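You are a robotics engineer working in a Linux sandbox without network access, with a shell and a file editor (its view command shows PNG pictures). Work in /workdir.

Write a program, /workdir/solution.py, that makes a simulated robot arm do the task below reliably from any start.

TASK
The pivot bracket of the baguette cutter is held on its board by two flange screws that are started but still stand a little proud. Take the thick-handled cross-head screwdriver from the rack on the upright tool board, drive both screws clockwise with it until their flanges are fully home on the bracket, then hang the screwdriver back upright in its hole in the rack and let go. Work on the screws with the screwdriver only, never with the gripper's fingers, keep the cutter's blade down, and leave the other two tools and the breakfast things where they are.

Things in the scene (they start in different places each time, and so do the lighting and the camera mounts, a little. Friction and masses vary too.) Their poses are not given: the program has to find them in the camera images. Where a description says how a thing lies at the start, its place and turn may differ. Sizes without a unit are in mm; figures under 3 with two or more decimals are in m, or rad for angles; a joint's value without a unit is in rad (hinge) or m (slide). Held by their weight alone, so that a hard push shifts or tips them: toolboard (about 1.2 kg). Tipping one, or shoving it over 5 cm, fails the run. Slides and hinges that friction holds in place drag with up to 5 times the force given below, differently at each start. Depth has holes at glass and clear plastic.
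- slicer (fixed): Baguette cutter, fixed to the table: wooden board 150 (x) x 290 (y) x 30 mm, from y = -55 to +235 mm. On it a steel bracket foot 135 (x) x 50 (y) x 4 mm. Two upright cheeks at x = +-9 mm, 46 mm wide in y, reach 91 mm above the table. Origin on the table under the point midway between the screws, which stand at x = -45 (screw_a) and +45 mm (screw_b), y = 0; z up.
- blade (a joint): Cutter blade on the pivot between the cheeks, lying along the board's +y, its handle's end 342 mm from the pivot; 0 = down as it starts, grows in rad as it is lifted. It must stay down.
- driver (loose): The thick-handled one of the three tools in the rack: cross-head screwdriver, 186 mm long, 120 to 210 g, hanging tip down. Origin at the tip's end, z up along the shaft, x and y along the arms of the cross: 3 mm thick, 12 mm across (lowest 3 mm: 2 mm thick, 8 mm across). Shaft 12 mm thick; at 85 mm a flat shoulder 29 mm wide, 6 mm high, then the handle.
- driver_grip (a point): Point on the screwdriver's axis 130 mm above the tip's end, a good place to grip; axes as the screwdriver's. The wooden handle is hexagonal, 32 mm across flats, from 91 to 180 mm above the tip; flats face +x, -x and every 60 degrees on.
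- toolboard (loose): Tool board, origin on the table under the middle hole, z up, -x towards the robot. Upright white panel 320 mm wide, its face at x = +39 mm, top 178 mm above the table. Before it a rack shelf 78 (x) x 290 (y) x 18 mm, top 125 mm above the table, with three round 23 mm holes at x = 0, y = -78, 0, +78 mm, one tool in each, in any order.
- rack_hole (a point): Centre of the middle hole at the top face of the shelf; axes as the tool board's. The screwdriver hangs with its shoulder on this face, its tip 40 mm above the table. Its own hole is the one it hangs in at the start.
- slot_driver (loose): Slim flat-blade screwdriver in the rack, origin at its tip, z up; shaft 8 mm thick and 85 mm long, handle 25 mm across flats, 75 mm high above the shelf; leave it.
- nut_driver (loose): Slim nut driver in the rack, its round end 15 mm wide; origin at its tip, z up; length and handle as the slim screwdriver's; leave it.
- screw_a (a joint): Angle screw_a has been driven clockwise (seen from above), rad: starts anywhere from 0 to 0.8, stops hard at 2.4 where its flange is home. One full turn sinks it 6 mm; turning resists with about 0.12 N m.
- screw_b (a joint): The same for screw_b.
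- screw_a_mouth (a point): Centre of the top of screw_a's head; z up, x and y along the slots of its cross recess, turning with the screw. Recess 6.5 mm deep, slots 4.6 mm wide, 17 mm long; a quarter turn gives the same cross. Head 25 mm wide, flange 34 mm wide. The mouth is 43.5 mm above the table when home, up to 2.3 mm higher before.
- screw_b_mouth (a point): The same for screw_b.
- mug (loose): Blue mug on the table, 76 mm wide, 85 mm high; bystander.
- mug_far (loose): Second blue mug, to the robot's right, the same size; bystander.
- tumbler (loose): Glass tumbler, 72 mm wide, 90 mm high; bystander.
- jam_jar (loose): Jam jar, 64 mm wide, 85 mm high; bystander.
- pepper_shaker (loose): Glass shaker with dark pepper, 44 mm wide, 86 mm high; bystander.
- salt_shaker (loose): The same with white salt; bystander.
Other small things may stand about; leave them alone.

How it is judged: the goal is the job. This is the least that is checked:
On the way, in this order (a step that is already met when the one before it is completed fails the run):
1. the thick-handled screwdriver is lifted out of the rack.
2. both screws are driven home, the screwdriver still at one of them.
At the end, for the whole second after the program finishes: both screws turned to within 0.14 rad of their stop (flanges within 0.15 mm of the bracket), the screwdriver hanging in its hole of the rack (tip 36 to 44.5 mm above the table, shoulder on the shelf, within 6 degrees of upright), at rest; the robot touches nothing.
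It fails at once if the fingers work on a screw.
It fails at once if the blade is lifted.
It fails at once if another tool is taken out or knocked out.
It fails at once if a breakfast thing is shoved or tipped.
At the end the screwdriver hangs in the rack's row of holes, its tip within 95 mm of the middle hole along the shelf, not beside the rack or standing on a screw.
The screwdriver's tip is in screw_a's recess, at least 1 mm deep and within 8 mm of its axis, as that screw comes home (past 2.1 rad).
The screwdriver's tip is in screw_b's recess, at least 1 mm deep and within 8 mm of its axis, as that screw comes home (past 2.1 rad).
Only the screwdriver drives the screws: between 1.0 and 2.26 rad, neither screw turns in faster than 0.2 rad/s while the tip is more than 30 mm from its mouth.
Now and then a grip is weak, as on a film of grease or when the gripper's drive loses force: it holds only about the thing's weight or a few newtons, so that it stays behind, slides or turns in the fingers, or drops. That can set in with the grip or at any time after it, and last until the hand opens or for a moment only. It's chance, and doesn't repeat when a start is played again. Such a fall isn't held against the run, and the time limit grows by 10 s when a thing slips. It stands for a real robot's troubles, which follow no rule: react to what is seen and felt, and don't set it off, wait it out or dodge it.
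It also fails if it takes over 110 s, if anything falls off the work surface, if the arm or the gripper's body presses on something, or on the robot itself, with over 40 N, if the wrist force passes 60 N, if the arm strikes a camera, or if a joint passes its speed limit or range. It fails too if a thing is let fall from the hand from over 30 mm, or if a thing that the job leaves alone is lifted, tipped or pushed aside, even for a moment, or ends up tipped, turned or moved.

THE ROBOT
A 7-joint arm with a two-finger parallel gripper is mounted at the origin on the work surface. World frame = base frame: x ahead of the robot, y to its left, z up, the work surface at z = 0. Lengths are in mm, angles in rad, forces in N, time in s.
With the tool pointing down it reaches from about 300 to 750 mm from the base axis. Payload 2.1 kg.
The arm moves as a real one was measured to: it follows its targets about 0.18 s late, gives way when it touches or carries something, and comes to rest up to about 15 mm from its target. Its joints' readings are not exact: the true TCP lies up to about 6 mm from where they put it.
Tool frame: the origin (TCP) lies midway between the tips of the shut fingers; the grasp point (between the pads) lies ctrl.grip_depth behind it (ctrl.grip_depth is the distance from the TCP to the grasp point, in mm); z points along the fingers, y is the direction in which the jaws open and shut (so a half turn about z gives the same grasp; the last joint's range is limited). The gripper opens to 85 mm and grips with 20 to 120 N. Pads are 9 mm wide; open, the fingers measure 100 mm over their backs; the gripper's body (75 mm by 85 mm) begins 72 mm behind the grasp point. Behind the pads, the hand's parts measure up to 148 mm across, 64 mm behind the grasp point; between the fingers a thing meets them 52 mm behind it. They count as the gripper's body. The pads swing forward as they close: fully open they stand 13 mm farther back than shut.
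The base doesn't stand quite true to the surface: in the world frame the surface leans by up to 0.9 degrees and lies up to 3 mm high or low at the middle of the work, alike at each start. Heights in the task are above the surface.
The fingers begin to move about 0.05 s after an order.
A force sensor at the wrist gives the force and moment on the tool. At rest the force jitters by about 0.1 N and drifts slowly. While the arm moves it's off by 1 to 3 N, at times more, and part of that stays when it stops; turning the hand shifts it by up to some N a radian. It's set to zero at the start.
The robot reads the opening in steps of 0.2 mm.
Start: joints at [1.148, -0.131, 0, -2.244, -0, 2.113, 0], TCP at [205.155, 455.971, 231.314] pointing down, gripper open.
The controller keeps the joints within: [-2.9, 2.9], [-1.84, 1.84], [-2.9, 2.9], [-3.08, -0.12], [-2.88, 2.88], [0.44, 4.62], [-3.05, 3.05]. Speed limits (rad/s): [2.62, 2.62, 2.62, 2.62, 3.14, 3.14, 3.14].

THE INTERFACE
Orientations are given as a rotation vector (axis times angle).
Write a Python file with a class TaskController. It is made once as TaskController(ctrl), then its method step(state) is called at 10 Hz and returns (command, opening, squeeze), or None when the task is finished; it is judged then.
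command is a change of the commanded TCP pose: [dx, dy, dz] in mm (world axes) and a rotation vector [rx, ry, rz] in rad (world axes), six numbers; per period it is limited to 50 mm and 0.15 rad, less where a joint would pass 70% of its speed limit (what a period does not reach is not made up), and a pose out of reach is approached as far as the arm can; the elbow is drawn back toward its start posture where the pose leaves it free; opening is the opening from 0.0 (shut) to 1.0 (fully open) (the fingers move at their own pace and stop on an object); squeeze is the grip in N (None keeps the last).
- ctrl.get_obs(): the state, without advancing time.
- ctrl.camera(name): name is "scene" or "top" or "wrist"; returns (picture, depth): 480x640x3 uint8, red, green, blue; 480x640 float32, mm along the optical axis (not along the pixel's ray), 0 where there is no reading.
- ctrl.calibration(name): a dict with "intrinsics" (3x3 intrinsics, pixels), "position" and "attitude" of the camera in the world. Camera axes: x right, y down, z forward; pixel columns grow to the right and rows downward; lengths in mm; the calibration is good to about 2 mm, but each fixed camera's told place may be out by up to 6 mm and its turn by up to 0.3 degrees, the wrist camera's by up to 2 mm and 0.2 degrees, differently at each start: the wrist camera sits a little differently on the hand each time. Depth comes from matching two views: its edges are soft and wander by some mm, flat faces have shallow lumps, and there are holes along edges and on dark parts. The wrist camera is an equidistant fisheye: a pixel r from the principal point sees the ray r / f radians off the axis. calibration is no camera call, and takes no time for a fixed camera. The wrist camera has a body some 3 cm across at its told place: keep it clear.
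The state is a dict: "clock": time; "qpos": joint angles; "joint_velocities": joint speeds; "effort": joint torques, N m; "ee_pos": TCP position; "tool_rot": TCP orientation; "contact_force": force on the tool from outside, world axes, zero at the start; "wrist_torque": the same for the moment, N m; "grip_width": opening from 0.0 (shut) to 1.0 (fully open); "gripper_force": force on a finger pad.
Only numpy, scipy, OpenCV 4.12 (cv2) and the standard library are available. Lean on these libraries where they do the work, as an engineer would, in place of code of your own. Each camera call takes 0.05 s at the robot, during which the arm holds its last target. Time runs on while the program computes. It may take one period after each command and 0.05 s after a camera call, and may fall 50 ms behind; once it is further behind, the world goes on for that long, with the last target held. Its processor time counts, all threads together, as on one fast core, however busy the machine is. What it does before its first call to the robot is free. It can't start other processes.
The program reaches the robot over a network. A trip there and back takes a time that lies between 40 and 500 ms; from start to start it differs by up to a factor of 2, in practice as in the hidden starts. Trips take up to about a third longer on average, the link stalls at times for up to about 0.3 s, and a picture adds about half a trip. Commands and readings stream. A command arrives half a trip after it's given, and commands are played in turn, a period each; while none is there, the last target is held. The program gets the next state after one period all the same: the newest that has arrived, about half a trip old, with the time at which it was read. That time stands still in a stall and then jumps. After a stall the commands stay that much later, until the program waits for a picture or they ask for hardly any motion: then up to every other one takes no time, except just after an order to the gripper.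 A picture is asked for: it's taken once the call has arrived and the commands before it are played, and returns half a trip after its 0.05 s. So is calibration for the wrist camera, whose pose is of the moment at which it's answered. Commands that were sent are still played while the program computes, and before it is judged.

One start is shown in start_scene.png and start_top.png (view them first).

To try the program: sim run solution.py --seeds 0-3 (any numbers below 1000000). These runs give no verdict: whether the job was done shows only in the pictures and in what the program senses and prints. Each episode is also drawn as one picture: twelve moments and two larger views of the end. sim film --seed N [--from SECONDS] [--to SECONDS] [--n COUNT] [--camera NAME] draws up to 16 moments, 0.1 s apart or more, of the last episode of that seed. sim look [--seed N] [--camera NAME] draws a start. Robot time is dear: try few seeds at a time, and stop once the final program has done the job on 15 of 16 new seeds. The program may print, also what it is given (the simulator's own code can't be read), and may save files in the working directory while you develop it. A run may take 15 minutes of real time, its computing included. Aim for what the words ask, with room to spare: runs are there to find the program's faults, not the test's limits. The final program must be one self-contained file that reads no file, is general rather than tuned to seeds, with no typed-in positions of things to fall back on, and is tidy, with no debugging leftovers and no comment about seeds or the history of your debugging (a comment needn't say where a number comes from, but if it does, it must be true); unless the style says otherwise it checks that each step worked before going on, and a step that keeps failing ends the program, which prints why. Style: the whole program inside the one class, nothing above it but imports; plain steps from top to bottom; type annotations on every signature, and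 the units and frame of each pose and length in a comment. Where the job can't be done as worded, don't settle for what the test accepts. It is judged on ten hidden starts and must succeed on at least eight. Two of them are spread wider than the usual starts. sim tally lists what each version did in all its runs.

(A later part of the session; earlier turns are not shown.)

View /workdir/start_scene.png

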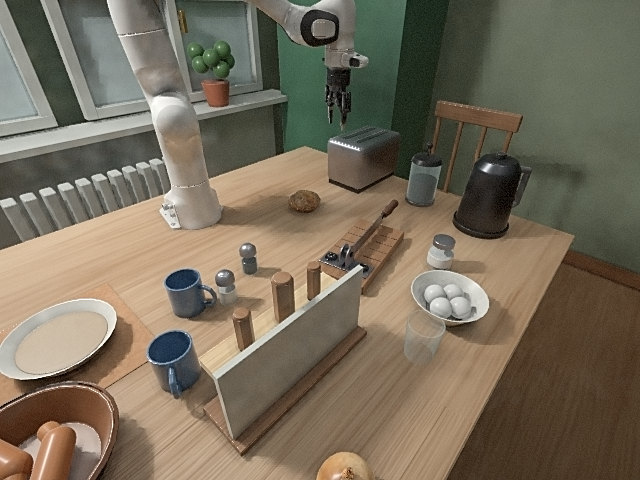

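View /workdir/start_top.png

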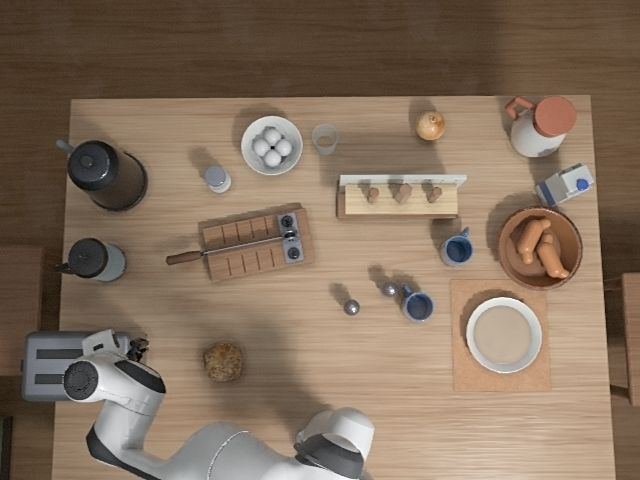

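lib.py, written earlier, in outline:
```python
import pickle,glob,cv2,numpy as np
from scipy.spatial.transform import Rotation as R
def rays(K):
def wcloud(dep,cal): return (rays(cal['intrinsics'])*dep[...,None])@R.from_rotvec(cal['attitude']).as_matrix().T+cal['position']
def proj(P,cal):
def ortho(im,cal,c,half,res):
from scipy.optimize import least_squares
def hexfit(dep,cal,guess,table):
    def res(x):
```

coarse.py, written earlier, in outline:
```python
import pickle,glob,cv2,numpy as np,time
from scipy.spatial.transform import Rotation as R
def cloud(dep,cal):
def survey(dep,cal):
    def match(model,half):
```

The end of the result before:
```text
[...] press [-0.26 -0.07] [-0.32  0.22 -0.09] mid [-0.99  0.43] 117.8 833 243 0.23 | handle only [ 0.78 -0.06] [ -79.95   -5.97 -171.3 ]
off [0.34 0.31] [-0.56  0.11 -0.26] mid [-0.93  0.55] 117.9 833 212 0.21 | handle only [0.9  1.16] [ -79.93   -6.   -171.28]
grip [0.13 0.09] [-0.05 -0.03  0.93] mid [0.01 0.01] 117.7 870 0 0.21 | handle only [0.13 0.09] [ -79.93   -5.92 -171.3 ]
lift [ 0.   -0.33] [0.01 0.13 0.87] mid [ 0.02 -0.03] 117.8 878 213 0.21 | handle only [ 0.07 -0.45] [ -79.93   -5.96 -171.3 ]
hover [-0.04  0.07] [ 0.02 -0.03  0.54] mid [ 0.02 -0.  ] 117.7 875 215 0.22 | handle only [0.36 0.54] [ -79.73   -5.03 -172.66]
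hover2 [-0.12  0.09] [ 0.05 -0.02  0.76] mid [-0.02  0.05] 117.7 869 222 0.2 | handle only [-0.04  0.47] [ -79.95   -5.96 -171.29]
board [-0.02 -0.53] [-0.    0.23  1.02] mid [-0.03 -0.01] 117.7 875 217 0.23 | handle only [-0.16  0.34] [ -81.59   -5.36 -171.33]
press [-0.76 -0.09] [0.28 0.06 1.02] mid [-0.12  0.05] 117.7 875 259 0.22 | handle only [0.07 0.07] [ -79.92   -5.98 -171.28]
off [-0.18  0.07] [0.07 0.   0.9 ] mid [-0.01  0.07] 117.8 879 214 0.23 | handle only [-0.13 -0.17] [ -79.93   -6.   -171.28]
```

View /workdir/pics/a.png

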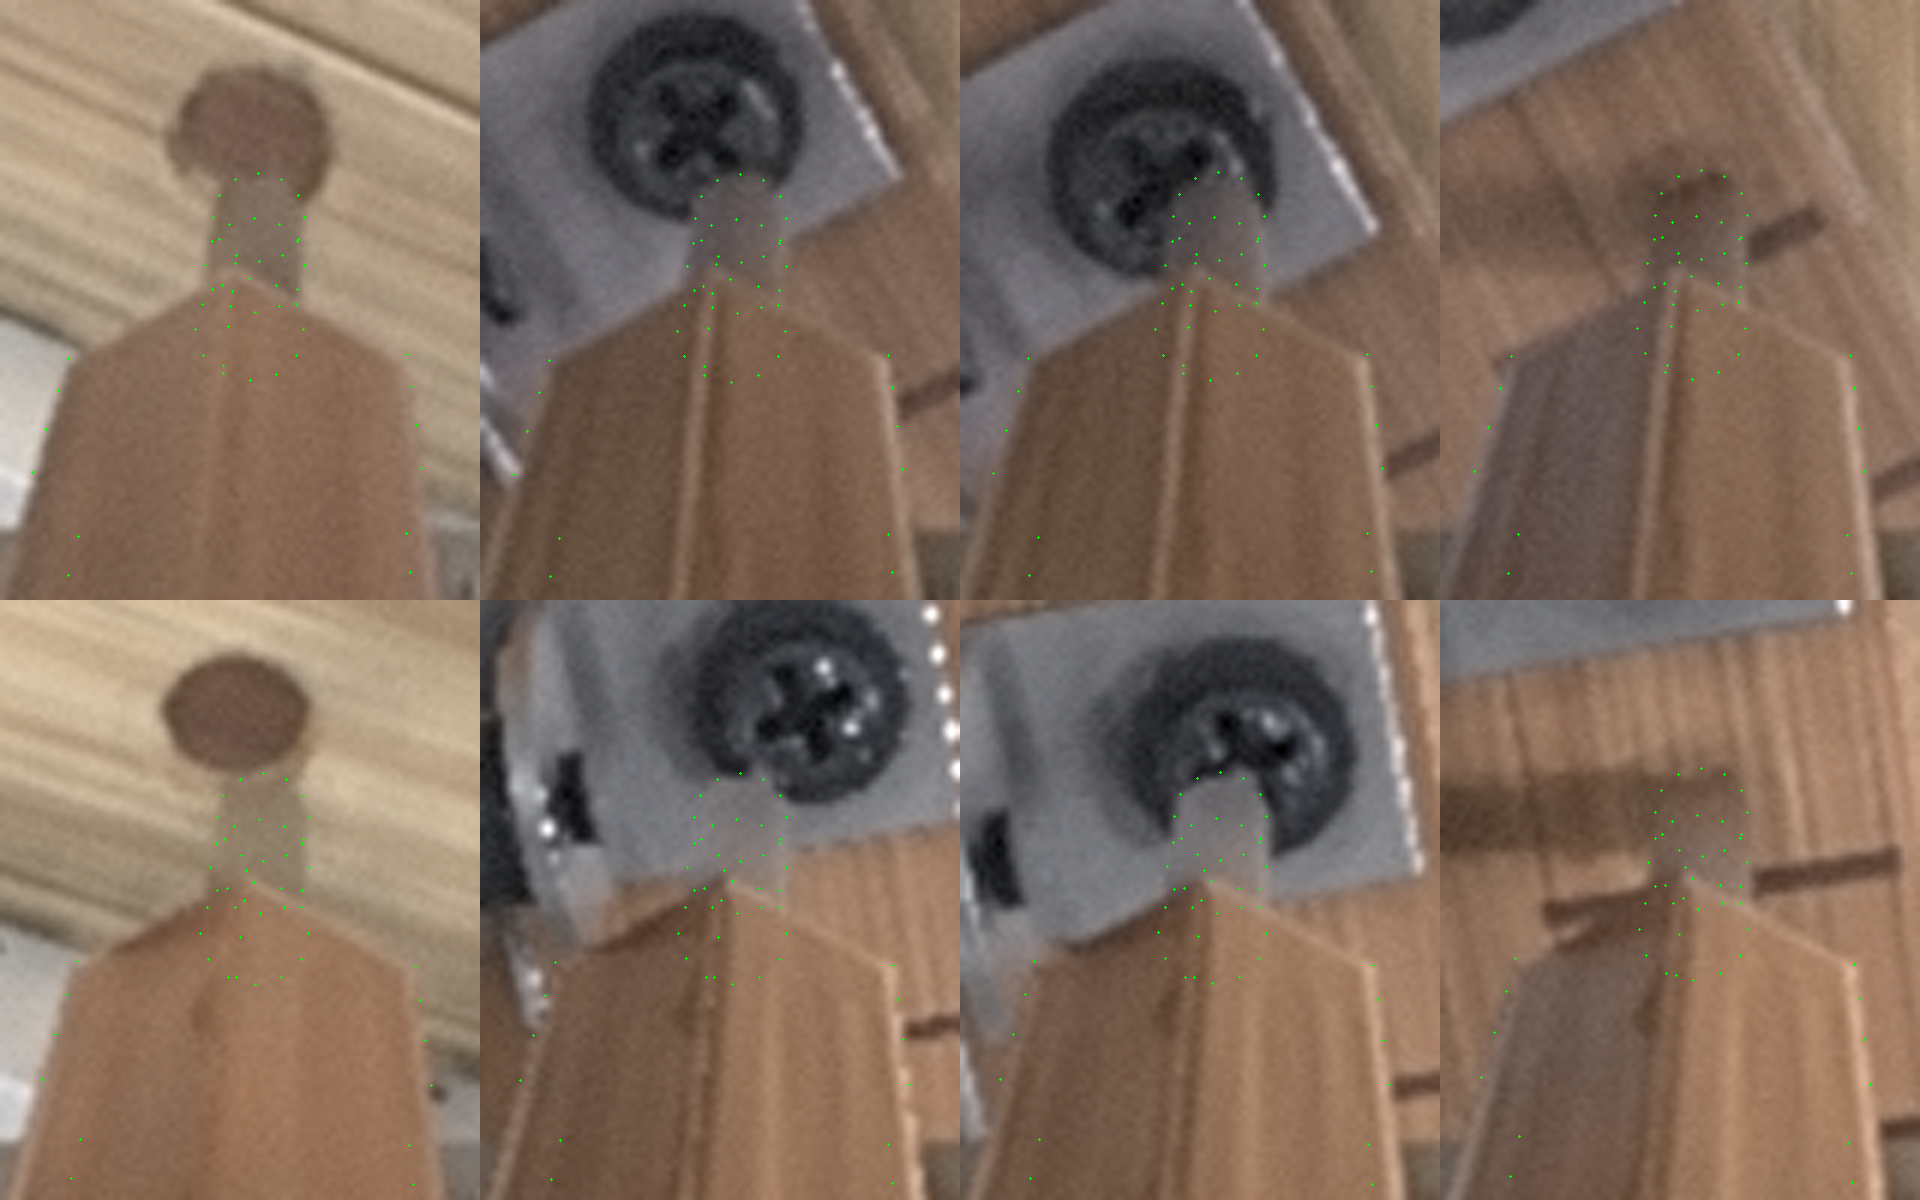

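```bash
cd /workdir; cat > v6.py <<'E'
from lib import *
from coarse import survey
np.set_printoptions(precision=1,suppress=True,linewidth=200)
for k,f in enumerate(sorted(glob.glob('data/p1*.pkl'))):
    log,pics=pickle.load(open(f,'rb'))
    pl,drv,a,o,yaw=survey(pics[0][2][1],pics[0][3])
    for tag,n,(im,dep),cal,st in pics[1:4]:
        P=wcloud(dep,cal)[dep>0];m=(np.linalg.norm(P[...,:2]-o,axis=-1)<70)&(P[...,2]<50)&(P[...,2]>20)
        z=np.median(P[m][:,2])
        for s in (-45,45):
            sc,c,a=screwfit(im,cal,np.r_[o+s*np.array([np.cos(yaw),np.sin(yaw)]),z+10],30)
            d=P[:,:2]-c[:2];r=np.hypot(*d.T);off=np.minimum(abs(d@[np.cos(a),np.sin(a)]),abs(d@[-np.sin(a),np.cos(a)]))
            b=np.median(P[(r>19)&(r<23),2])
            print(tag,np.array([np.median(P[(r>i)&(r<i+1.5)&((off>2.8)|(r<4.5)),2] if i!=1.5 and i!=0 else P[(r<i+1.5),2])-b for i in np.arange(0,21,1.5)]))
E
python3 v6.py 2>/dev/null| grep cut
```

```text
cutter 2523.0 [481.2  95.5] -16.0 0.3872842788696289 [-0.  -0.   1.2]
cut [ 4.2  4.4  5.2  8.7  9.6 10.1 10.2  8.4  5.5  4.4  3.4  1.4  0.4  0.1]
cut [ 4.6  4.6  6.   9.8 10.  10.1 10.1  8.3  5.7  4.3  3.5  1.7  0.2  0.1]
cutlow [ 4.3  4.4  5.3  9.6 10.  10.3 10.8  9.   5.4  4.7  3.7  1.   0.2  0. ]
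cutlow [ 4.4  4.5  6.1  9.4 10.  10.1 10.1  9.7  6.   4.2  3.8  1.3  0.1  0. ]
cutlow2 [-20.7 -20.5 -19.9 -19.5 -18.8 -10.1 -12.  -48.3 -49.1 -38.3 -19.5 -21.7 -24.5 -17. ]
cutlow2 [-24.6 -18.8 -11.9  -6.9  -5.4 -12.8 -56.4 -53.3 -53.3 -52.3 -49.1 -26.3 -25.4 -14.2]
cutter 2453.0 [552.3 128.2] 4.0 0.38190531730651855 [-0. -0.  1.]
cut [ 4.1  4.9  6.   9.6 10.  10.7 10.3  8.3  5.4  4.6  3.5  1.8  0.3  0. ]
cut [ 5.5  5.7  6.6 11.3 10.8 11.2 10.6  9.3  6.9  5.4  3.8  2.1  0.5 -0. ]
cutlow [ 4.7  4.9  5.6 10.6 10.8 10.9 10.8  8.9  5.4  4.6  3.9  1.5  0.1  0.1]
cutlow [ 5.4  5.8  7.2 10.4 10.9 11.  10.6 10.   7.4  5.2  4.3  2.3  0.3 -0.1]
cutlow2 [-182.2 -182.  -180.8 -177.2   17.6   19.    21.3   23.2   23.4   29.4   28.2   24.9    3.4   -0. ]
cutlow2 [ -7.9  -7.5  27.7  12.5  -8.  -15.8 -14.9  -9.1 -10.7  -8.   -3.4  -3.9  -0.7   1. ]
```

```bash
cd /workdir; cat > solution.py <<'E'
from collections import deque
from collections.abc import Generator
from typing import Any

import cv2
import numpy as np
from scipy.optimize import least_squares
from scipy.spatial.transform import Rotation


class TaskController:
    """Drives the cutter's two screws home with the thick screwdriver and hangs it back.

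    Lengths are in mm, angles in rad, forces in N, moments in N m. Poses are in the world
    frame, as the arm's readings give it, unless a comment names another frame. A yaw is
    the heading of an x axis about world z. Each step is a generator that yields one
    command per period.
    """

    Steps = Generator[np.ndarray, None, Any]

    class Failed(Exception):
        """A step cannot be done; the message says why."""

    class Slipped(Exception):
        """The screwdriver is no longer held as it was."""

    PERIOD = 0.1  # s
    DELAY = 5  # periods from a command until the readings show it
    FLIP = Rotation.from_rotvec([np.pi, 0.0, 0.0])  # tool pointing down at yaw 0

    # Screwdriver, mm along its axis from the tip, and mm across.
    LENGTH = 186.0
    SHOULDER = 85.0
    GRIP_HEIGHT = 138.0
    HALF_FLATS = 16.0
    SHAFT_RADIUS = 6.0

    # Heights above the table, mm.
    SHELF = 125.0
    HANGING_TOP = 226.0
    MOUTH = 45.0
    TRAVEL = 230.0  # of the tip while carrying: above the other tools

    JAWS_CLEAR = 52.0 / 85.0  # opening that fits between the tools and the panel
    SQUEEZE = 110.0  # N

    def __init__(self, ctrl: Any) -> None:
        self.ctrl = ctrl
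        self.state = ctrl.get_obs()
        self.opening = 1.0
        self.holding = False
        self.held_width = 0.0  # mm, read when the grip was last checked

        # The working point is the TCP, or the screwdriver's tip while it is held.
        self.point = np.zeros(3)  # mm, tool frame
        self.grip = Rotation.identity()  # held screwdriver's axes (z to the tip) in the tool frame

        # Commanded TCP pose, and what it is made of: where the working point should be,
        # the trim that makes up for sag and friction, and the attitude Rz(yaw) * lean.
        self.command_pos = np.array(self.state["ee_pos"], float)
        self.command_rot = Rotation.from_rotvec(self.state["tool_rot"])
        self.aim = self.command_pos.copy()
        self.trim = np.zeros(3)
        self.yaw = self._heading(self.command_rot)
        self.lean = self._spin(-self.yaw) * self.command_rot
        self.recent_trims = deque([self.trim.copy()] * self.DELAY, maxlen=self.DELAY)

        self.steps = self._job()

    def step(self, state: dict) -> tuple[np.ndarray, float, float] | None:
        self.state = state
        try:
            return next(self.steps), self.opening, self.SQUEEZE
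        except StopIteration:
            print("Done: both screws are home and the screwdriver hangs in its hole.")
        except self.Failed as reason:
            print(f"Stopped: {reason}")
        return None

    # ------------------------------------------------------------------ the job

    def _job(self) -> Steps:
        self._survey()
        yield from self._inspect_screws()
        yield from self._take_from_rack()
        for screw in self.screws:
            yield from self._drive(screw)
        yield from self._hang_up()

    def _inspect_screws(self) -> Steps:
        """Finds both screws with the wrist camera, from above the cutter."""
        middle = (self.screws[0]["mouth"] + self.screws[1]["mouth"]) / 2
        yaw = np.arctan2(middle[1], middle[0])
        view = np.r_[middle[:2] + 45.0 * self._unit(yaw), self._table(middle) + 260.0]
        yield from self._move(view, yaw, via=self.aim + [0.0, 0.0, 70.0])
        for _ in range(3):
            yield from self._rest()
            picture = self._look()
            found = [self._find_screw(picture, screw, 22.0) for screw in self.screws]
            apart = np.linalg.norm(self.screws[0]["mouth"] - self.screws[1]["mouth"])
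            if all(found) and abs(apart - 90.0) < 4.0:
                return
            yield from self._move(self.aim - [0.0, 0.0, 10.0], self.yaw + 0.3)
        raise self.Failed("the two screws are not seen on the cutter")

    def _take_from_rack(self) -> Steps:
        """Grips the handle across two flats and lifts the screwdriver out of its hole."""
        for _ in range(4):
            self.opening = self.JAWS_CLEAR
            yield from self._move(self.handle + [12.0, 0.0, 40.0], self.rack_yaw)
            yield from self._rest()
            yaw = self._find_handle(self._look())
            if yaw is None:
                continue
            yield from self._move(self.handle + [0.0, 0.0, 8.0], yaw)
            yield from self._settle(2.5, 2.5)
            depth = self.LENGTH - self.GRIP_HEIGHT + self.ctrl.grip_depth - 1.5
            yield from self._move(self.handle - [0.0, 0.0, depth - 3.0], yaw, speed=120.0, steer=True)
            yield from self._settle(1.2, 3.0)
            yield from self._close()
            self.hole = self.handle - [0.0, 0.0, self.LENGTH - self.SHOULDER]
            self.cross = self._wrap(self.rack_cross - yaw + np.pi / 12, np.pi / 6) + np.pi / 12
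            self.cross = self.rack_cross - yaw - self._wrap(self.rack_cross - yaw, np.pi / 6)
            yield from self._move(self.aim + [0.0, 0.0, 45.0], yaw, speed=150.0)
            yield from self._rest()
            if self._measure_grip(self._look()):
                self.holding = True
                self.held_width = self._width()
                return
        raise self.Failed("the screwdriver cannot be taken from the rack")

    def _drive(self, screw: dict) -> Steps:
        """Seats the tip in one screw and turns it to its stop."""
        for attempt in range(5):
            yield from self._approach(screw)
            seated = yield from self._seat(screw)
            home = seated and (yield from self._turn(screw))
            yield from self._move(np.r_[self.aim[:2], screw["mouth"][2] + 15.0], self.yaw)
            if home:
                return
        raise self.Failed("a screw cannot be driven home")

    def _approach(self, screw: dict) -> Steps:
        """Brings the tip just above the recess, its cross turned to fit."""
        bearing = np.arctan2(screw["mouth"][1], screw["mouth"][0])
        yaw = bearing + 1.35 + self._wrap(screw["cross"] - self.cross - bearing - 1.35, np.pi / 2)
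        for _ in range(3):
            beside = screw["mouth"] + np.r_[18.0 * self._unit(yaw), 14.0]
            yield from self._carry(beside, yaw)
            yield from self._rest()
            picture = self._look()
            if not self._measure_grip(picture):
                raise self.Failed("grip lost")
            if self._find_screw(picture, screw, 12.0):
                break
        else:
            raise self.Failed("a screw is not seen from close by")
        yaw += self._wrap(screw["cross"] - self.cross - yaw, np.pi / 2)
        yield from self._move(screw["mouth"] + [0.0, 0.0, 5.0], yaw)
        yield from self._settle(0.5, 3.0)

    def _seat(self, screw: dict) -> Steps:
        """Lowers the tip into the recess, searching for it under light pressure if need be."""
        mouth, start = screw["mouth"], self.yaw
        self.free_moment = self.state["wrist_torque"].copy()
        yield from self._move(mouth - [0.0, 0.0, 6.0], start, speed=14.0, steer=True)
        for _ in range(6):
            if self._depth_in(screw) > 1.8:
                break
            self._steer()
            yield self._command()
        for tick in range(70):
            if self._depth_in(screw) > 1.8:
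                break
            self.yaw = start + 0.65 * np.sin(0.09 * tick)
            self._steer()
            yield self._command()
        else:
            return False
        start = self._held_yaw()
        for tick in range(30):
            if self._depth_in(screw) > 5.0:
                break
            self.aim[2] = max(self.aim[2] - 1.5, mouth[2] - 15.0)
            self.yaw = start + 0.12 * np.sin(0.5 * tick)
            self._give_way()
            yield self._command()
        self.aim[2] = mouth[2] - 16.0
        self.cross = self._wrap(screw["cross"] - self._held_yaw(), np.pi / 2)
        return self._depth_in(screw) > 1.8

    def _turn(self, screw: dict) -> Steps:
        """Turns clockwise until the moment shows the stop, then takes the load off the tip."""
        start, speed = self._held_yaw(), 0.0
        moments = []
        while True:
            moment = self.state["wrist_torque"][2] - self.free_moment[2]
            turned = start - self._held_yaw()
            moments.append(moment)
            running = np.median(moments[-15:-3]) if len(moments) > 12 else 0.6
            if moment > running + 0.45:
                break
            if self._depth_in(screw) < 1.0 or turned > 3.0:
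                return False
            speed = min(speed + 0.2, 0.9) if start - self.yaw < 1.55 else 0.22
            self.yaw -= speed * self.PERIOD
            self._give_way()
            yield self._command()
        stop = self._held_yaw()
        yield from self._wait(2)
        yield from self._move(self.aim + [0.0, 0.0, 6.0], stop + 0.12)
        yield from self._wait(2)
        return turned > 1.4

    def _hang_up(self) -> Steps:
        """Lowers the screwdriver into its hole until the shelf bears it, and lets go."""
        yaw = self.rack_yaw
        yield from self._carry(self.hole + np.r_[-0.0 * self._unit(yaw), 50.0], yaw)
        yield from self._rest()
        picture = self._look()
        self._measure_grip(picture)
        self._find_hole(picture)
        yield from self._move(self.hole + [0.0, 0.0, 12.0], yaw, steer=True)
        yield from self._settle(1.5, 3.0)
        yield from self._move(self.hole - [0.0, 0.0, self.SHOULDER - 8.0], yaw, speed=90.0, steer=True)
        yield from self._settle(1.5, 1.5)
        free = self.state["contact_force"][2]
        for _ in range(30):
            if self.state["contact_force"][2] - free > 2.5:
                break
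            self.aim[2] -= 1.0
            self._steer()
            yield self._command()
        self.holding = False
        self.opening = self.JAWS_CLEAR
        yield from self._wait(6)
        self._work_with(np.zeros(3), Rotation.identity())
        yield from self._move(self.aim + [0.0, 0.0, 115.0], yaw, speed=150.0)
        yield from self._rest()
        if self._find_handle(self._look()) is None:
            raise self.Failed("the screwdriver does not hang in its hole")

    # ------------------------------------------------------------------ moving

    def _command(self) -> np.ndarray:
        """The change of the commanded TCP pose that follows from aim, trim, yaw and lean."""
        rot = self._spin(self.yaw) * self.lean
        pos = self.aim + self.trim - rot.apply(self.point)
        change = np.r_[pos - self.command_pos, (rot * self.command_rot.inv()).as_rotvec()]
        self.command_pos, self.command_rot = pos, rot
        self.recent_trims.append(self.trim.copy())
        return change

    def _work_with(self, point: np.ndarray, grip: Rotation) -> None:
        """Changes the working point (mm, tool frame) and its axes without moving the arm."""
        self.aim = self.aim + self.command_rot.apply(point - self.point)
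        self.point, self.grip = point, grip

    def _move(self, goal: np.ndarray, yaw: float, speed: float = 450.0, steer: bool = False,
              via: np.ndarray | None = None) -> Steps:
        """Moves the working point to goal, upright at yaw, at a peak speed in mm/s."""
        start, start_yaw, start_lean = self.aim.copy(), self.yaw, self.lean
        via = (start + goal) / 2 if via is None else via
        righting = (self.FLIP * self.grip.inv() * start_lean.inv()).as_rotvec()
        length = np.linalg.norm(via - start) + np.linalg.norm(goal - via)
        angle = abs(yaw - start_yaw) + np.linalg.norm(righting)
        duration = max(1.5 * length / speed, 1.5 * angle / 1.4, np.sqrt(length / 250.0))
        count = max(2, int(np.ceil(duration / self.PERIOD)))
        for tick in range(1, count + 1):
            s = (tick / count) ** 2 * (3 - 2 * tick / count)
            self.aim = (1 - s) ** 2 * start + 2 * s * (1 - s) * via + s * s * goal
            self.yaw = start_yaw + s * (yaw - start_yaw)
            self.lean = Rotation.from_rotvec(s * righting) * start_lean
            if steer:
                self._steer()
            yield self._command()

    def _carry(self, goal: np.ndarray, yaw: float) -> Steps:
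        """Takes the tip to goal, over whatever stands between."""
        apart = np.linalg.norm(goal[:2] - self.aim[:2])
        if apart < 35.0:
            yield from self._move(goal, yaw)
            return
        at_rack = max(goal[2], self.aim[2]) - self._table(goal) > 75.0
        height = self._table(goal) + (self.TRAVEL if at_rack else 115.0)
        share = 0.0 if at_rack and self.aim[2] > goal[2] else 0.25
        yield from self._move(np.r_[self.aim[:2], height], self.yaw + share * (yaw - self.yaw))
        yield from self._move(np.r_[goal[:2], height], yaw)
        yield from self._move(goal, yaw, speed=300.0)

    def _steer(self, vertical: bool = False) -> None:
        """One period of trimming the working point onto its aim, allowing for the delay."""
        error = self.aim - self._point_now()
        pending = self.trim - self.recent_trims[0]
        change = 0.5 * (error - pending) + 0.3 * np.clip(error, -0.8, 0.8)
        if not vertical:
            change[2] = 0.0
        self.trim = np.clip(self.trim + np.clip(change, -2.0, 2.0), -20.0, 20.0)

    def _settle(self, tolerance: float, patience: float) -> Steps:
        """Trims until the working point stays within tolerance (mm) of its aim, or patience (s) ends."""
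        yield from self._wait(4)
        good = 0
        for _ in range(int(patience / self.PERIOD)):
            error = (self.aim - self._point_now()) * [1.0, 1.0, 0.4]
            good = good + 1 if np.linalg.norm(error) < tolerance else 0
            if good >= 3:
                return
            self._steer(vertical=True)
            yield self._command()

    def _give_way(self) -> None:
        """One period of yielding to the sideways force on the tip, read from the wrist's moment."""
        moment = self.state["wrist_torque"] - self.free_moment
        sideways = np.array([-moment[1], moment[0]]) / 0.37
        self.aim[:2] += np.clip(0.25 * sideways, -0.8, 0.8)

    def _wait(self, periods: int) -> Steps:
        for _ in range(periods):
            yield self._command()

    def _rest(self) -> Steps:
        """Waits until the arm has all but stopped, so that a picture's pose is known."""
        yield from self._wait(4)
        for _ in range(10):
            before, clock = self._point_now(), self.state["clock"]
            yield self._command()
            if np.linalg.norm(self._point_now() - before) < 12.0 * (self.state["clock"] - clock):
                return

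    def _close(self) -> Steps:
        self.opening = 0.0
        yield from self._wait(4)
        for _ in range(12):
            if self.state["gripper_force"] > 0.7 * self.SQUEEZE:
                return
            yield self._command()

    # ------------------------------------------------------------------ feeling

    def _point_now(self) -> np.ndarray:
        return self.state["ee_pos"] + Rotation.from_rotvec(self.state["tool_rot"]).apply(self.point)

    def _held_yaw(self) -> float:
        """The measured counterpart of self.yaw."""
        heading = self._heading(Rotation.from_rotvec(self.state["tool_rot"]) * self.grip)
        return self.yaw + self._wrap(heading - self.yaw, 2 * np.pi)

    def _depth_in(self, screw: dict) -> float:
        """How far the tip is below the screw's mouth, mm."""
        return screw["mouth"][2] - self._point_now()[2]

    def _width(self) -> float:
        return 85.0 * self.state["grip_width"]

    # ------------------------------------------------------------------ seeing

    def _survey(self) -> None:
        """Finds the table, the rack, the thick handle and the cutter in the top camera's depth."""
        wrist = self.ctrl.calibration("wrist")
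        tool = Rotation.from_rotvec(self.state["tool_rot"])
        self.lens = wrist["intrinsics"]
        self.camera_pos = tool.inv().apply(wrist["position"] - self.state["ee_pos"])  # tool frame
        self.camera_rot = tool.inv() * Rotation.from_rotvec(wrist["attitude"])
        x, y = self._pixel_grid(self.lens)
        off_axis = np.hypot(x, y) + 1e-9
        stretch = np.tan(off_axis) / off_axis
        rays = np.stack([x * stretch, y * stretch, np.ones_like(x)], -1)
        self.rays = (rays @ self.camera_rot.as_matrix().T).astype(np.float32)  # tool frame, per mm of depth

        top = self.ctrl.calibration("top")
        depth = self.ctrl.camera("top")[1]
        x, y = self._pixel_grid(top["intrinsics"])
        points = np.stack([x * depth, y * depth, depth], -1)[depth > 0]
        points = points @ Rotation.from_rotvec(top["attitude"]).as_matrix().T + top["position"]
        cell, corner, shape = 5.0, np.array([200.0, -600.0]), (132, 240)  # map of the reachable table
        cells = np.floor((points[:, :2] - corner) / cell).astype(int)
        keep = np.all((cells >= 0) & (cells < shape), axis=1) & (points[:, 2] > -40.0)
        points, cells = points[keep], tuple(cells[keep].T)

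        design = np.c_[points[:, :2], np.ones(len(points))]
        self.plane = np.zeros(3)  # table height = plane . (x, y, 1)
        for tolerance in (20.0, 10.0, 6.0):
            flat = np.flatnonzero(np.abs(points[:, 2] - design @ self.plane) < tolerance)[::5]
            self.plane = np.linalg.lstsq(design[flat], points[flat, 2], rcond=None)[0]
        height = points[:, 2] - design @ self.plane
        relief = np.zeros(shape)
        np.maximum.at(relief, cells, height)

        # The rack is the tall blob with the most area at the shelf's height.
        tall = ((relief > 110.0) & (relief < 245.0)).astype(np.uint8)
        blobs = cv2.connectedComponents(cv2.morphologyEx(tall, cv2.MORPH_CLOSE, np.ones((3, 3))))[1][cells]
        on_shelf = (np.abs(height - self.SHELF) < 8.0) & (blobs > 0)
        in_rack = blobs == np.bincount(blobs[on_shelf], minlength=1).argmax()
        cap = points[in_rack & (height > self.HANGING_TOP - 14.0)]
        if np.count_nonzero(in_rack & on_shelf) < 1000 or len(cap) < 10:
            raise self.Failed("the rack with the thick screwdriver is not seen")
        _, (first, second), degrees = cv2.minAreaRect(points[in_rack & on_shelf, :2].astype(np.float32))
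        self.rack_yaw = self._wrap(np.radians(degrees) + (0.0 if first < second else np.pi / 2), np.pi)
        self.handle = np.median(cap, axis=0)  # centre of the handle's top
        self.handle[2] = self._table(self.handle) + self.HANGING_TOP
        self.rack_cross = self.rack_yaw  # yaw of the hanging tip's cross, a guess until it has been seated

        # The cutter is the best match of its board's outline and its cheeks.
        board = ((relief > 20.0) & (relief < 45.0)).astype(np.float32)
        cheeks = ((relief > 55.0) & (relief < 100.0)).astype(np.float32)
        u, v = np.mgrid[-38:39, -38:39] * cell
        best = (0.0, np.zeros(2), 0.0)
        for yaw in np.radians(np.arange(0.0, 180.0, 4.0)):
            x, y = u * np.cos(yaw) + v * np.sin(yaw), v * np.cos(yaw) - u * np.sin(yaw)
            outline = 2.0 * ((abs(x) < 75) & (abs(y) < 145)) - ((abs(x) < 95) & (abs(y) < 165))
            score = cv2.filter2D(board, -1, outline, borderType=cv2.BORDER_CONSTANT)
            peak = np.unravel_index(score.argmax(), shape)
            if score[peak] > best[0]:
                best = (score[peak], corner + (np.array(peak) + 0.5) * cell, yaw)
        score, centre, yaw = best
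        if score * cell ** 2 < 0.5 * 150 * 290:
            raise self.Failed("the cutter is not seen")
        ends = [centre + side * 90.0 * self._unit(yaw + np.pi / 2) for side in (-1, 1)]
        raised = points[(height > 55.0) & (height < 100.0), :2]
        origin = max(ends, key=lambda end: np.count_nonzero(np.linalg.norm(raised - end, axis=1) < 25.0))
        places = [origin + side * 45.0 * self._unit(yaw) for side in (-1, 1)]
        self.screws = [{"mouth": np.r_[place, self._table(place) + self.MOUTH], "cross": 0.0}
                       for place in places]

    def _look(self) -> dict:
        """A wrist picture: grey image, depth points in the tool and world frames, camera pose."""
        image, depth = self.ctrl.camera("wrist")
        self.state = self.ctrl.get_obs()
        tool = Rotation.from_rotvec(self.state["tool_rot"])
        window = np.s_[60:430, 130:520]
        seen = depth[window] > 0
        local = self.rays[window][seen] * depth[window][seen, None] + self.camera_pos
        return {"grey": cv2.cvtColor(image, cv2.COLOR_RGB2GRAY), "local": local,
                "world": local @ tool.as_matrix().T + self.state["ee_pos"],
                "eye": self.state["ee_pos"] + tool.apply(self.camera_pos), "gaze": tool * self.camera_rot}

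    def _plan_view(self, picture: dict, centre: np.ndarray, half: float, cell: float) -> np.ndarray:
        """Log brightness on the level plane through centre: rows along x, columns along y."""
        count = int(round(half / cell))
        x, y = np.mgrid[-count:count + 1, -count:count + 1] * cell
        rays = (np.stack([x, y, np.zeros_like(x)], -1) + centre - picture["eye"]) @ picture["gaze"].as_matrix()
        aside = np.hypot(rays[..., 0], rays[..., 1]) + 1e-9
        pixels = self.lens[:2, 2] + self.lens[0, 0] * rays[..., :2] * (np.arctan2(aside, rays[..., 2]) / aside)[..., None]
        view = cv2.remap(picture["grey"], pixels.astype(np.float32), None, cv2.INTER_CUBIC)
        return np.log(view.astype(np.float32) + 10.0)

    def _match(self, view: np.ndarray, pattern: np.ndarray, mask: np.ndarray, cell: float) -> tuple[float, np.ndarray]:
        """Best correlation of pattern in view, and its offset (mm) from the view's centre."""
        mask = mask.astype(np.float32)
        pattern = ((pattern - pattern[mask > 0].mean()) * mask).astype(np.float32)
        view = view - view.mean()
        spread = (cv2.matchTemplate(view * view, mask, cv2.TM_CCORR)
                  - cv2.matchTemplate(view, mask, cv2.TM_CCORR) ** 2 / mask.sum())
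        score = cv2.matchTemplate(view, pattern, cv2.TM_CCORR) / np.sqrt(np.maximum(spread, 0.1) * (pattern ** 2).sum())
        peak = np.array(np.unravel_index(score.argmax(), score.shape))
        return float(score.max()), (peak - (np.array(score.shape) - 1) / 2) * cell

    def _find_screw(self, picture: dict, screw: dict, reach: float) -> bool:
        """Updates a screw's mouth and the yaw of its cross, searching within reach (mm)."""
        mouth = screw["mouth"].copy()
        near = self._within(picture["world"], mouth, reach + 25.0)
        near = near[np.abs(near[:, 2] - mouth[2]) < 14.0]

        # The dark flange on the bright bracket.
        radius = np.hypot(*np.mgrid[-22:23, -22:23])
        view = self._plan_view(picture, mouth - [0.0, 0.0, 7.0], reach + 22.0, 1.0)
        disc, offset = self._match(view, np.clip(radius - 16.5, 0.0, 1.0), radius < 22.5, 1.0)
        mouth[:2] += offset
        head = self._within(near, mouth, 10.0)
        if disc < 0.5 or len(head) < 50:
            return False
        mouth[2] = np.percentile(head[:, 2], 72)

        # The darker cross in the head's top face.
        cell = 0.25
        view = self._plan_view(picture, mouth, 15.0, cell)
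        u, v = np.mgrid[-44:45, -44:45] * cell
        fits = []
        for yaw in np.radians(np.arange(0.0, 90.0, 5.0)):
            x, y = abs(u * np.cos(yaw) + v * np.sin(yaw)), abs(v * np.cos(yaw) - u * np.sin(yaw))
            outside = np.maximum(np.minimum(x, y) - 2.3, np.maximum(x, y) - 8.5)
            fits.append((*self._match(view, np.clip(outside / 1.5 + 0.5, 0.0, 1.0), np.hypot(u, v) < 11.0, cell), yaw))
        best = int(np.argmax([fit[0] for fit in fits]))
        score, offset, yaw = fits[best]
        if score < 0.5:
            return False
        before, after = fits[best - 1][0], fits[(best + 1) % len(fits)][0]
        screw["cross"] = yaw + np.radians(2.5) * (after - before) / (2 * score - before - after + 1e-9)
        screw["mouth"] = mouth + np.r_[offset, 0.0]
        return True

    def _find_handle(self, picture: dict) -> float | None:
        """Updates the top of the hanging handle; returns the tool yaw that meets two of its flats."""
        near = self._within(picture["world"], self.handle, 45.0)
        cap = near[np.abs(near[:, 2] - self.handle[2]) < 13.0]
        if len(cap) < 300:
            return None
        top = np.median(cap[cap[:, 2] > np.percentile(cap[:, 2], 70) - 2.0], axis=0)
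        top[2] = np.median(self._within(cap, top, 9.0)[:, 2])
        sides = self._within(near, top, 22.0)
        facing = (sides[:, :2] - top[:2]) @ (picture["eye"][:2] - top[:2]) > 0
        sides = sides[facing & (sides[:, 2] < top[2] - 12.0) & (sides[:, 2] > top[2] - 85.0), :2]
        if len(sides) < 100:
            return None

        def misfit(pose: np.ndarray) -> np.ndarray:
            return np.r_[self._off_hexagon(sides[::3] - pose[:2], pose[2]), 0.3 * (pose[:2] - top[:2])]

        fit = min((least_squares(misfit, [*top[:2], yaw], loss="cauchy", f_scale=0.5, max_nfev=12)
                   for yaw in (-0.35, 0.0, 0.35)), key=lambda result: result.cost)
        if np.median(np.abs(fit.fun)) > 0.8:
            return None
        self.handle = np.r_[fit.x[:2], top[2]]
        self.rack_cross += self._wrap(fit.x[2] - self.rack_cross, np.pi / 6 if self.holding else np.pi / 3)
        return self.rack_yaw + self._wrap(fit.x[2] + np.pi / 6 - self.rack_yaw, np.pi / 3)

    def _measure_grip(self, picture: dict) -> bool:
        """Fits the screwdriver to the depth between the fingers and makes its tip the working point."""
        points = picture["local"]
        points = points[(np.abs(points[:, 0]) < 40.0) & (np.abs(points[:, 1]) < 12.0)]
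        cap = points[(np.hypot(points[:, 0], points[:, 1]) < 10.0) & (np.abs(points[:, 2] + 50.0) < 25.0)]
        if len(cap) < 200:
            return False
        reach = np.median(cap[:, 2]) + self.LENGTH
        above_tip = reach - points[:, 2]
        handle = points[(above_tip > 98.0) & (above_tip < 172.0) & (points[:, 0] < -5.0)][::4]
        shaft = points[(above_tip > 14.0) & (above_tip < 55.0) & (np.abs(points[:, 0]) < 14.0) & (np.abs(points[:, 1]) < 8.0)]

        def misfit(pose: np.ndarray) -> np.ndarray:
            on_handle, on_shaft = (part[:, :2] - pose[:2] - np.outer(reach - part[:, 2], pose[2:4])
                                   for part in (handle, shaft))
            return np.r_[self._off_hexagon(on_handle, pose[4] + np.pi / 6),
                         np.linalg.norm(on_shaft, axis=1) - self.SHAFT_RADIUS]

        fit = least_squares(misfit, np.zeros(5), loss="cauchy", f_scale=0.5,
                            x_scale=[1.0, 1.0, 0.01, 0.01, 0.05], max_nfev=15)
        if np.median(np.abs(fit.fun)) > 0.6:
            return False
        self._work_with(np.r_[fit.x[:2], reach], Rotation.from_rotvec([fit.x[3], -fit.x[2], 0.0]))
        return True

    def _find_hole(self, picture: dict) -> bool:
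        """Updates the centre of the empty hole from where the depth sinks below the shelf."""
        near = self._within(picture["world"], self.hole, 30.0)
        shelf = near[np.abs(near[:, 2] - self.hole[2]) < 6.0]
        if len(shelf) < 200:
            return False
        level = np.median(shelf[:, 2])
        below = picture["world"][picture["world"][:, 2] < level - 4.0]
        rays = below - picture["eye"]
        crossing = picture["eye"] + rays * ((level - picture["eye"][2]) / rays[:, 2:])
        crossing = self._within(crossing, self.hole, 22.0)
        if len(crossing) < 100:
            return False
        centre, radius = cv2.minEnclosingCircle(crossing[:, :2].astype(np.float32))
        if abs(radius - 11.5) > 2.5:
            return False
        self.hole = np.r_[centre, level]
        return True

    # ------------------------------------------------------------------ geometry

    def _table(self, place: np.ndarray) -> float:
        """World z of the table under place, mm."""
        return float(self.plane @ [place[0], place[1], 1.0])

    def _off_hexagon(self, offsets: np.ndarray, yaw: float) -> np.ndarray:
        """Distances (mm) of 2-D offsets outside the handle's section, a flat facing yaw."""
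        return (offsets @ self._unit(yaw + np.arange(6) * np.pi / 3)).max(axis=1) - self.HALF_FLATS

    @staticmethod
    def _within(points: np.ndarray, centre: np.ndarray, radius: float) -> np.ndarray:
        """The points within radius (mm) of the vertical through centre."""
        return points[(points[:, 0] - centre[0]) ** 2 + (points[:, 1] - centre[1]) ** 2 < radius ** 2]

    @staticmethod
    def _pixel_grid(lens: np.ndarray) -> tuple[np.ndarray, np.ndarray]:
        """Every pixel's offset from the principal point, in focal lengths."""
        rows, columns = np.mgrid[:480, :640]
        return (columns - lens[0, 2]) / lens[0, 0], (rows - lens[1, 2]) / lens[1, 1]

    @staticmethod
    def _unit(yaw: float | np.ndarray) -> np.ndarray:
        return np.array([np.cos(yaw), np.sin(yaw)])

    @staticmethod
    def _spin(yaw: float) -> Rotation:
        return Rotation.from_rotvec([0.0, 0.0, yaw])

    @staticmethod
    def _heading(rot: Rotation) -> float:
        x_axis = rot.apply([1.0, 0.0, 0.0])
        return float(np.arctan2(x_axis[1], x_axis[0]))

    @staticmethod
    def _wrap(angle: float, period: float) -> float:
        """The angle brought within half a period of zero."""
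        return (angle + period / 2) % period - period / 2
E
cat > hooks.py <<'E'


import pickle as _pk, time as _t, os as _os, inspect as _in
_Base = TaskController
class _Spy:
    def __init__(s,c,o): s.c=c;s.o=o;s.grip_depth=c.grip_depth
    def get_obs(s): return s.c.get_obs()
    def calibration(s,n): return s.c.calibration(n)
    def camera(s,n):
        r=s.c.camera(n); s.o._pics.append((s.o._where(),n,r,s.c.get_obs())); return r
class TaskController(_Base):
    def __init__(s,c):
        s._pics=[];s._log=[];s._last='';s._stack=[];s._top=c.calibration('top'); np.set_printoptions(precision=2,suppress=True,linewidth=200)
        super().__init__(_Spy(c,s))
    def _where(s):
        f=_in.currentframe();n=[]
        while f:
            if f.f_code.co_flags&0x20: n.append(f.f_code.co_name.strip('_'))
            f=f.f_back
        return '/'.join(n[::-1][1:])
    def _command(s):
        w=s._where(); st=s.state
        s._log.append(dict(st,w=w,aim=s.aim.copy(),trim=s.trim.copy(),now=s._point_now(),yaw=s.yaw,hyaw=s._held_yaw(),op=s.opening))
        k='/'.join(x for x in w.split('/') if x not in('move','wait','rest','carry','settle'))
        if k!=s._last: print(f"{st['clock']:.1f} {k} err",s._point_now()-s.aim,f"w {s._width():.1f} gf {st['gripper_force']:.0f} q7 {st['qpos'][6]:.2f}"); s._last=k
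        return super()._command()
    def _find_screw(s,p,sc,r):
        b=sc['mouth'].copy();ok=super()._find_screw(p,sc,r);print('   screw',ok,sc['mouth'],sc['mouth']-b,round(np.degrees(sc['cross']),1));return ok
    def _find_handle(s,p):
        r=super()._find_handle(p);print('   handle',r,s.handle,'rack yaw',round(np.degrees(s.rack_yaw),1),round(np.degrees(s.rack_cross),1));return r
    def _find_hole(s,p):
        b=s.hole.copy();r=super()._find_hole(p);print('   hole',r,s.hole-b);return r
    def _measure_grip(s,p):
        r=super()._measure_grip(p);print('   grip',r,s.point,np.degrees(s.grip.as_rotvec()));return r
    def _seat(s,sc):
        r=yield from super()._seat(sc);print('   seat',r,s._point_now()-sc['mouth'],'cross',round(np.degrees(s.cross),1));return r
    def _turn(s,sc):
        y=s._held_yaw();n=len(s._log);r=yield from super()._turn(sc);L=s._log[n:]
        print('   turn',r,round(y-s._held_yaw(),2),'tz med/max',np.array([np.median([l['wrist_torque'][2] for l in L]),max(l['wrist_torque'][2] for l in L)]),'at',np.median([l['now'] for l in L[:12]],0)-sc['mouth'],np.median([l['now'] for l in L[-15:]],0)-sc['mouth'],'wmax',round(85*max(l['grip_width'] for l in L),1));return r
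    def step(s,st):
        try: r=super().step(st)
        except Exception:
            import traceback;print(traceback.format_exc());r=None
        if r is None or st['clock']>108 and not hasattr(s,'_sv'):
            s._sv=1;f=f'data/r_{int(_t.time())%100000}_{_os.getpid()}.pkl';print(f)
            _pk.dump((s._log,s._pics,dict(lens=s.lens,camera_pos=s.camera_pos,camera_rot=s.camera_rot,rays=s.rays,top=s._top)),open(f,'wb'))
        return r
E
cat solution.py hooks.py > dev.py; sim run dev.py --seeds 0-1
```

```text
seed 0: ran (107.97 s, 0.53 s of it while the program computed)
  peaks (forces smoothed over 0.04 s; joint_speed as a share of its limit): {'wrist_N': 9.09, 'joint_speed': 0.43}
  printed:
    0.0 inspect_screws err [-0.02  0.02 -1.12] w 85.0 gf 0 q7 0.00
       screw True [521.45  77.33  51.04] [ 0.5  -6.25  6.58] 1.6
       screw True [436.19 103.39  49.  ] [ 1.75 -5.    4.53] 56.6
    3.3 take_from_rack err [-7.73  4.02 -3.71] w 85.0 gf 0 q7 0.04
       handle 0.333623326391572 [547.92 -68.99 231.64] rack yaw 6.7 -10.9
    9.9 take_from_rack/close err [ 0.8   0.21 -0.21] w 52.1 gf 0 q7 -0.44
    10.3 take_from_rack err [ 0.7   0.2  -5.13] w 29.8 gf 109 q7 -0.44
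       grip True [  2.59   0.16 123.96] [-0.14  1.08  0.  ]
    11.7 drive/approach err [  0.58  -0.14 -12.6 ] w 29.6 gf 109 q7 -0.44
       grip True [  2.84   0.22 124.  ] [-0.12  1.14  0.  ]
       screw True [519.95  79.58  50.85] [-1.5   2.25 -0.19] 3.0
    20.0 drive/seat/seat err [ 1.9  -0.01 -0.28] w 29.6 gf 109 q7 -1.97
       seat True [-0.51 -0.21 -6.71] cross -33.5
    22.8 drive/turn/turn err [-0.45 -0.27  9.29] w 29.6 gf 109 q7 -2.05
       turn False 3.0 tz med/max [0.17 0.86] at [ 0.55 -0.22 -8.69] [-2.28 -0.82 -9.99] wmax 29.6
    31.8 drive err [11.73 -4.34  1.3 ] w 29.6 gf 110 q7 0.95
    32.2 drive/approach err [ 14.63  -4.14 -23.81] w 29.6 gf 110 q7 1.06
       grip True [  3.05   0.49 123.97] [-0.23  1.24  0.  ]
       screw True [519.95  79.33  49.15] [ 0.   -0.25 -1.71] 86.1
    38.5 drive/seat/seat err [ 0.28  0.05 -0.25] w 29.6 gf 110 q7 -1.95
       seat True [ 6.34  0.16 -2.1 ] cross -34.0
    42.7 drive/turn/turn err [13.68  0.38 13.9 ] w 29.6 gf 111 q7 -1.94
       turn False 3.01 tz med/max [-0.05  0.02] at [ 6.75  0.13 -2.15] [10.96 -5.04 -2.09] wmax 29.6
    51.7 drive err [ 5.78 -6.12  9.07] w 29.6 gf 111 q7 1.04
    52.1 drive/approach err [  5.87  -6.43 -17.  ] w 29.6 gf 111 q7 1.12
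       grip True [  2.76   0.41 123.95] [-0.17  1.11  0.  ]
       screw True [519.95  79.58  49.05] [ 0.    0.25 -0.1 ] 86.6
    60.1 drive/seat/seat err [ 2.04 -0.09  0.88] w 29.6 gf 110 q7 -1.93
       seat True [ 0.13  1.28 -2.82] cross 1.4
    71.2 drive/turn/turn err [-1.2  -0.15 13.18] w 29.6 gf 111 q7 -1.33
       turn False 3.01 tz med/max [-0.05  0.36] at [ 0.13  1.33 -2.81] [-0.01 -1.28 -8.02] wmax 29.6
    80.7 drive err [-14.41  -4.56   3.15] w 29.6 gf 110 q7 1.67
    81.0 drive/approach err [-14.32  -4.53 -23.  ] w 29.6 gf 110 q7 1.75
       grip True [  2.93   0.46 123.98] [-0.22  1.21  0.  ]
       screw True [520.2   79.58  49.2 ] [0.25 0.   0.16] 86.4
    89.1 drive/seat/seat err [ 2.63 -1.02 -0.73] w 29.6 gf 111 q7 -1.34
       seat True [ 0.07 -0.74 -5.22] cross -37.6
    93.5 drive/turn/turn err [ 0.97 -0.43 10.78] w 29.6 gf 111 q7 -2.01
       turn False 0.55 tz med/max [0.04 1.06] at [ 0.24 -0.74 -7.32] [ 0.69  0.14 -8.29] wmax 29.6
    95.8 drive err [ 5.86 -1.48 -1.75] w 29.6 gf 111 q7 -1.46
    96.2 drive/approach err [  6.19  -2.97 -22.68] w 29.6 gf 110 q7 -1.59
       grip True [  3.39  -0.01 123.94] [-0.04  1.36  0.  ]
       screw True [519.7   79.58  49.13] [-0.5   0.   -0.07] 86.3
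    101.3 drive/seat/seat err [0.62 0.11 0.7 ] w 29.6 gf 111 q7 -2.01
       seat True [ 1.35 -0.23 -5.1 ] cross -34.8
    103.9 drive/turn/turn err [ 6.88 -0.27 10.9 ] w 29.6 gf 112 q7 -1.96
       turn False 0.42 tz med/max [0.23 0.93] at [ 1.09 -0.27 -5.41] [ 0.69  0.78 -8.25] wmax 29.6
    106.1 drive err [ 9.96 -0.93 -2.07] w 29.6 gf 111 q7 -1.54
    Stopped: a screw cannot be driven home
    data/r_22447_6404.pkl
seed 1: ran (97.75 s, 0.43 s of it while the program computed)
  peaks (forces smoothed over 0.04 s; joint_speed as a share of its limit): {'wrist_N': 8.38, 'joint_speed': 0.43}
  printed:
    0.0 inspect_screws err [-0.02  0.02 -1.01] w 85.0 gf 0 q7 -0.00
       screw True [518.89 108.83  47.45] [ 10.   -15.75   2.25] 76.9
       screw True [608.67 115.36  49.45] [ 10.  -15.5   4.3] 56.1
    3.5 take_from_rack err [-2.43  7.3  -6.18] w 85.0 gf 0 q7 -0.03
       handle 0.46990366508897374 [ 650.89 -242.48  232.34] rack yaw 5.3 -3.1
    10.1 take_from_rack/close err [ 0.46 -0.26  0.56] w 52.1 gf 0 q7 -0.84
    10.5 take_from_rack err [ 0.44 -0.02 -5.07] w 29.8 gf 109 q7 -0.84
       grip True [  0.38   1.4  123.25] [ 0.05 -0.42  0.  ]
    11.8 drive/approach err [  1.33   1.43 -10.09] w 29.6 gf 109 q7 -0.84
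       grip True [  0.9    1.27 123.2 ] [ 0.1  -0.23  0.  ]
       screw True [519.14 111.83  48.45] [0.25 3.   1.01] 78.0
    19.6 drive/seat/seat err [ 2.56  0.24 -0.16] w 29.6 gf 109 q7 -1.68
       seat True [ 0.04  0.92 -4.17] cross -44.4
    25.2 drive/turn/turn err [ 9.19  0.41 11.83] w 29.6 gf 109 q7 -1.95
       turn False 3.01 tz med/max [0.13 0.82] at [-0.01  0.32 -4.2 ] [-2.51 -2.42 -8.71] wmax 29.6
    34.7 drive err [17.73  0.26  2.43] w 29.6 gf 110 q7 1.08
    35.0 drive/approach err [ 17.02   0.59 -23.61] w 29.6 gf 110 q7 1.16
       grip True [  0.56   1.46 123.18] [-0.01 -0.39  0.  ]
       screw True [518.89 112.58  46.82] [-0.25  0.75 -1.64] 67.1
    43.3 drive/seat/seat err [ 0.07  0.47 -0.42] w 29.6 gf 110 q7 -1.81
       seat True [-0.17  0.09 -7.18] cross -24.6
    51.1 drive/turn/turn err [-0.6   2.97  8.82] w 29.6 gf 112 q7 -1.39
       turn False 0.58 tz med/max [0.01 1.13] at [ 0.37 -0.93 -7.1 ] [ 0.45 -1.96 -7.09] wmax 29.6
    53.3 drive err [ 0.93  4.34 -0.65] w 29.6 gf 110 q7 -0.82
    53.7 drive/approach err [  1.     2.04 -21.44] w 29.6 gf 110 q7 -0.94
       grip True [  0.46   1.5  123.17] [-0.   -0.42  0.  ]
       screw True [519.14 112.08  47.72] [ 0.25 -0.5   0.9 ] 21.2
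    59.0 drive/seat/seat err [ 0.34 -0.21 -0.22] w 29.6 gf 110 q7 -2.18
       seat True [-0.36 -0.21 -5.88] cross -32.4
    63.0 drive/turn/turn err [ 1.45  0.23 10.12] w 29.6 gf 110 q7 -2.30
       turn False 1.19 tz med/max [0.12 0.87] at [-0.35  0.09 -7.44] [ 0.49 -0.63 -7.86] wmax 29.6
    66.2 drive err [10.1   0.18 -1.7 ] w 29.6 gf 110 q7 -1.11
    66.6 drive/approach err [  8.07  -1.13 -22.53] w 29.6 gf 110 q7 -1.26
       grip True [  0.19   1.81 123.21] [-0.13 -0.48  0.  ]
       screw True [519.64 110.58  47.1 ] [ 0.5  -1.5  -0.62] 67.3
    72.2 drive/seat/seat err [-1.14 -0.7  -0.15] w 29.6 gf 110 q7 -0.07
       seat False [ 0.35  0.16 -0.62] cross -32.4
    81.0 drive err [ 0.35  0.16 -0.06] w 29.6 gf 110 q7 0.22
    81.3 drive/approach err [  1.05  -1.69 -15.59] w 29.6 gf 110 q7 0.05
       grip True [  0.33   1.26 123.21] [ 0.09 -0.45  0.  ]
       screw True [519.39 112.08  46.82] [-0.25  1.5  -0.27] 66.0
    87.7 drive/seat/seat err [-0.48  0.05  0.25] w 29.6 gf 110 q7 -1.60
       seat True [-1.55 -0.76 -5.17] cross -33.7
    93.8 drive/turn/turn err [-2.56 -1.72 10.83] w 29.6 gf 110 q7 -1.54
       turn False 0.46 tz med/max [0.05 0.91] at [-0.76 -0.56 -7.08] [-0.23 -0.58 -7.09] wmax 29.6
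    95.9 drive err [-2.82 -1.78 -0.94] w 29.6 gf 110 q7 -1.07
    Stopped: a screw cannot be driven home
    data/r_22426_6405.pkl
seed 0 drawn, picture: /workdir/pics/film_12_0.png
seed 1 drawn, picture: /workdir/pics/film_12_1.png
2 run
```

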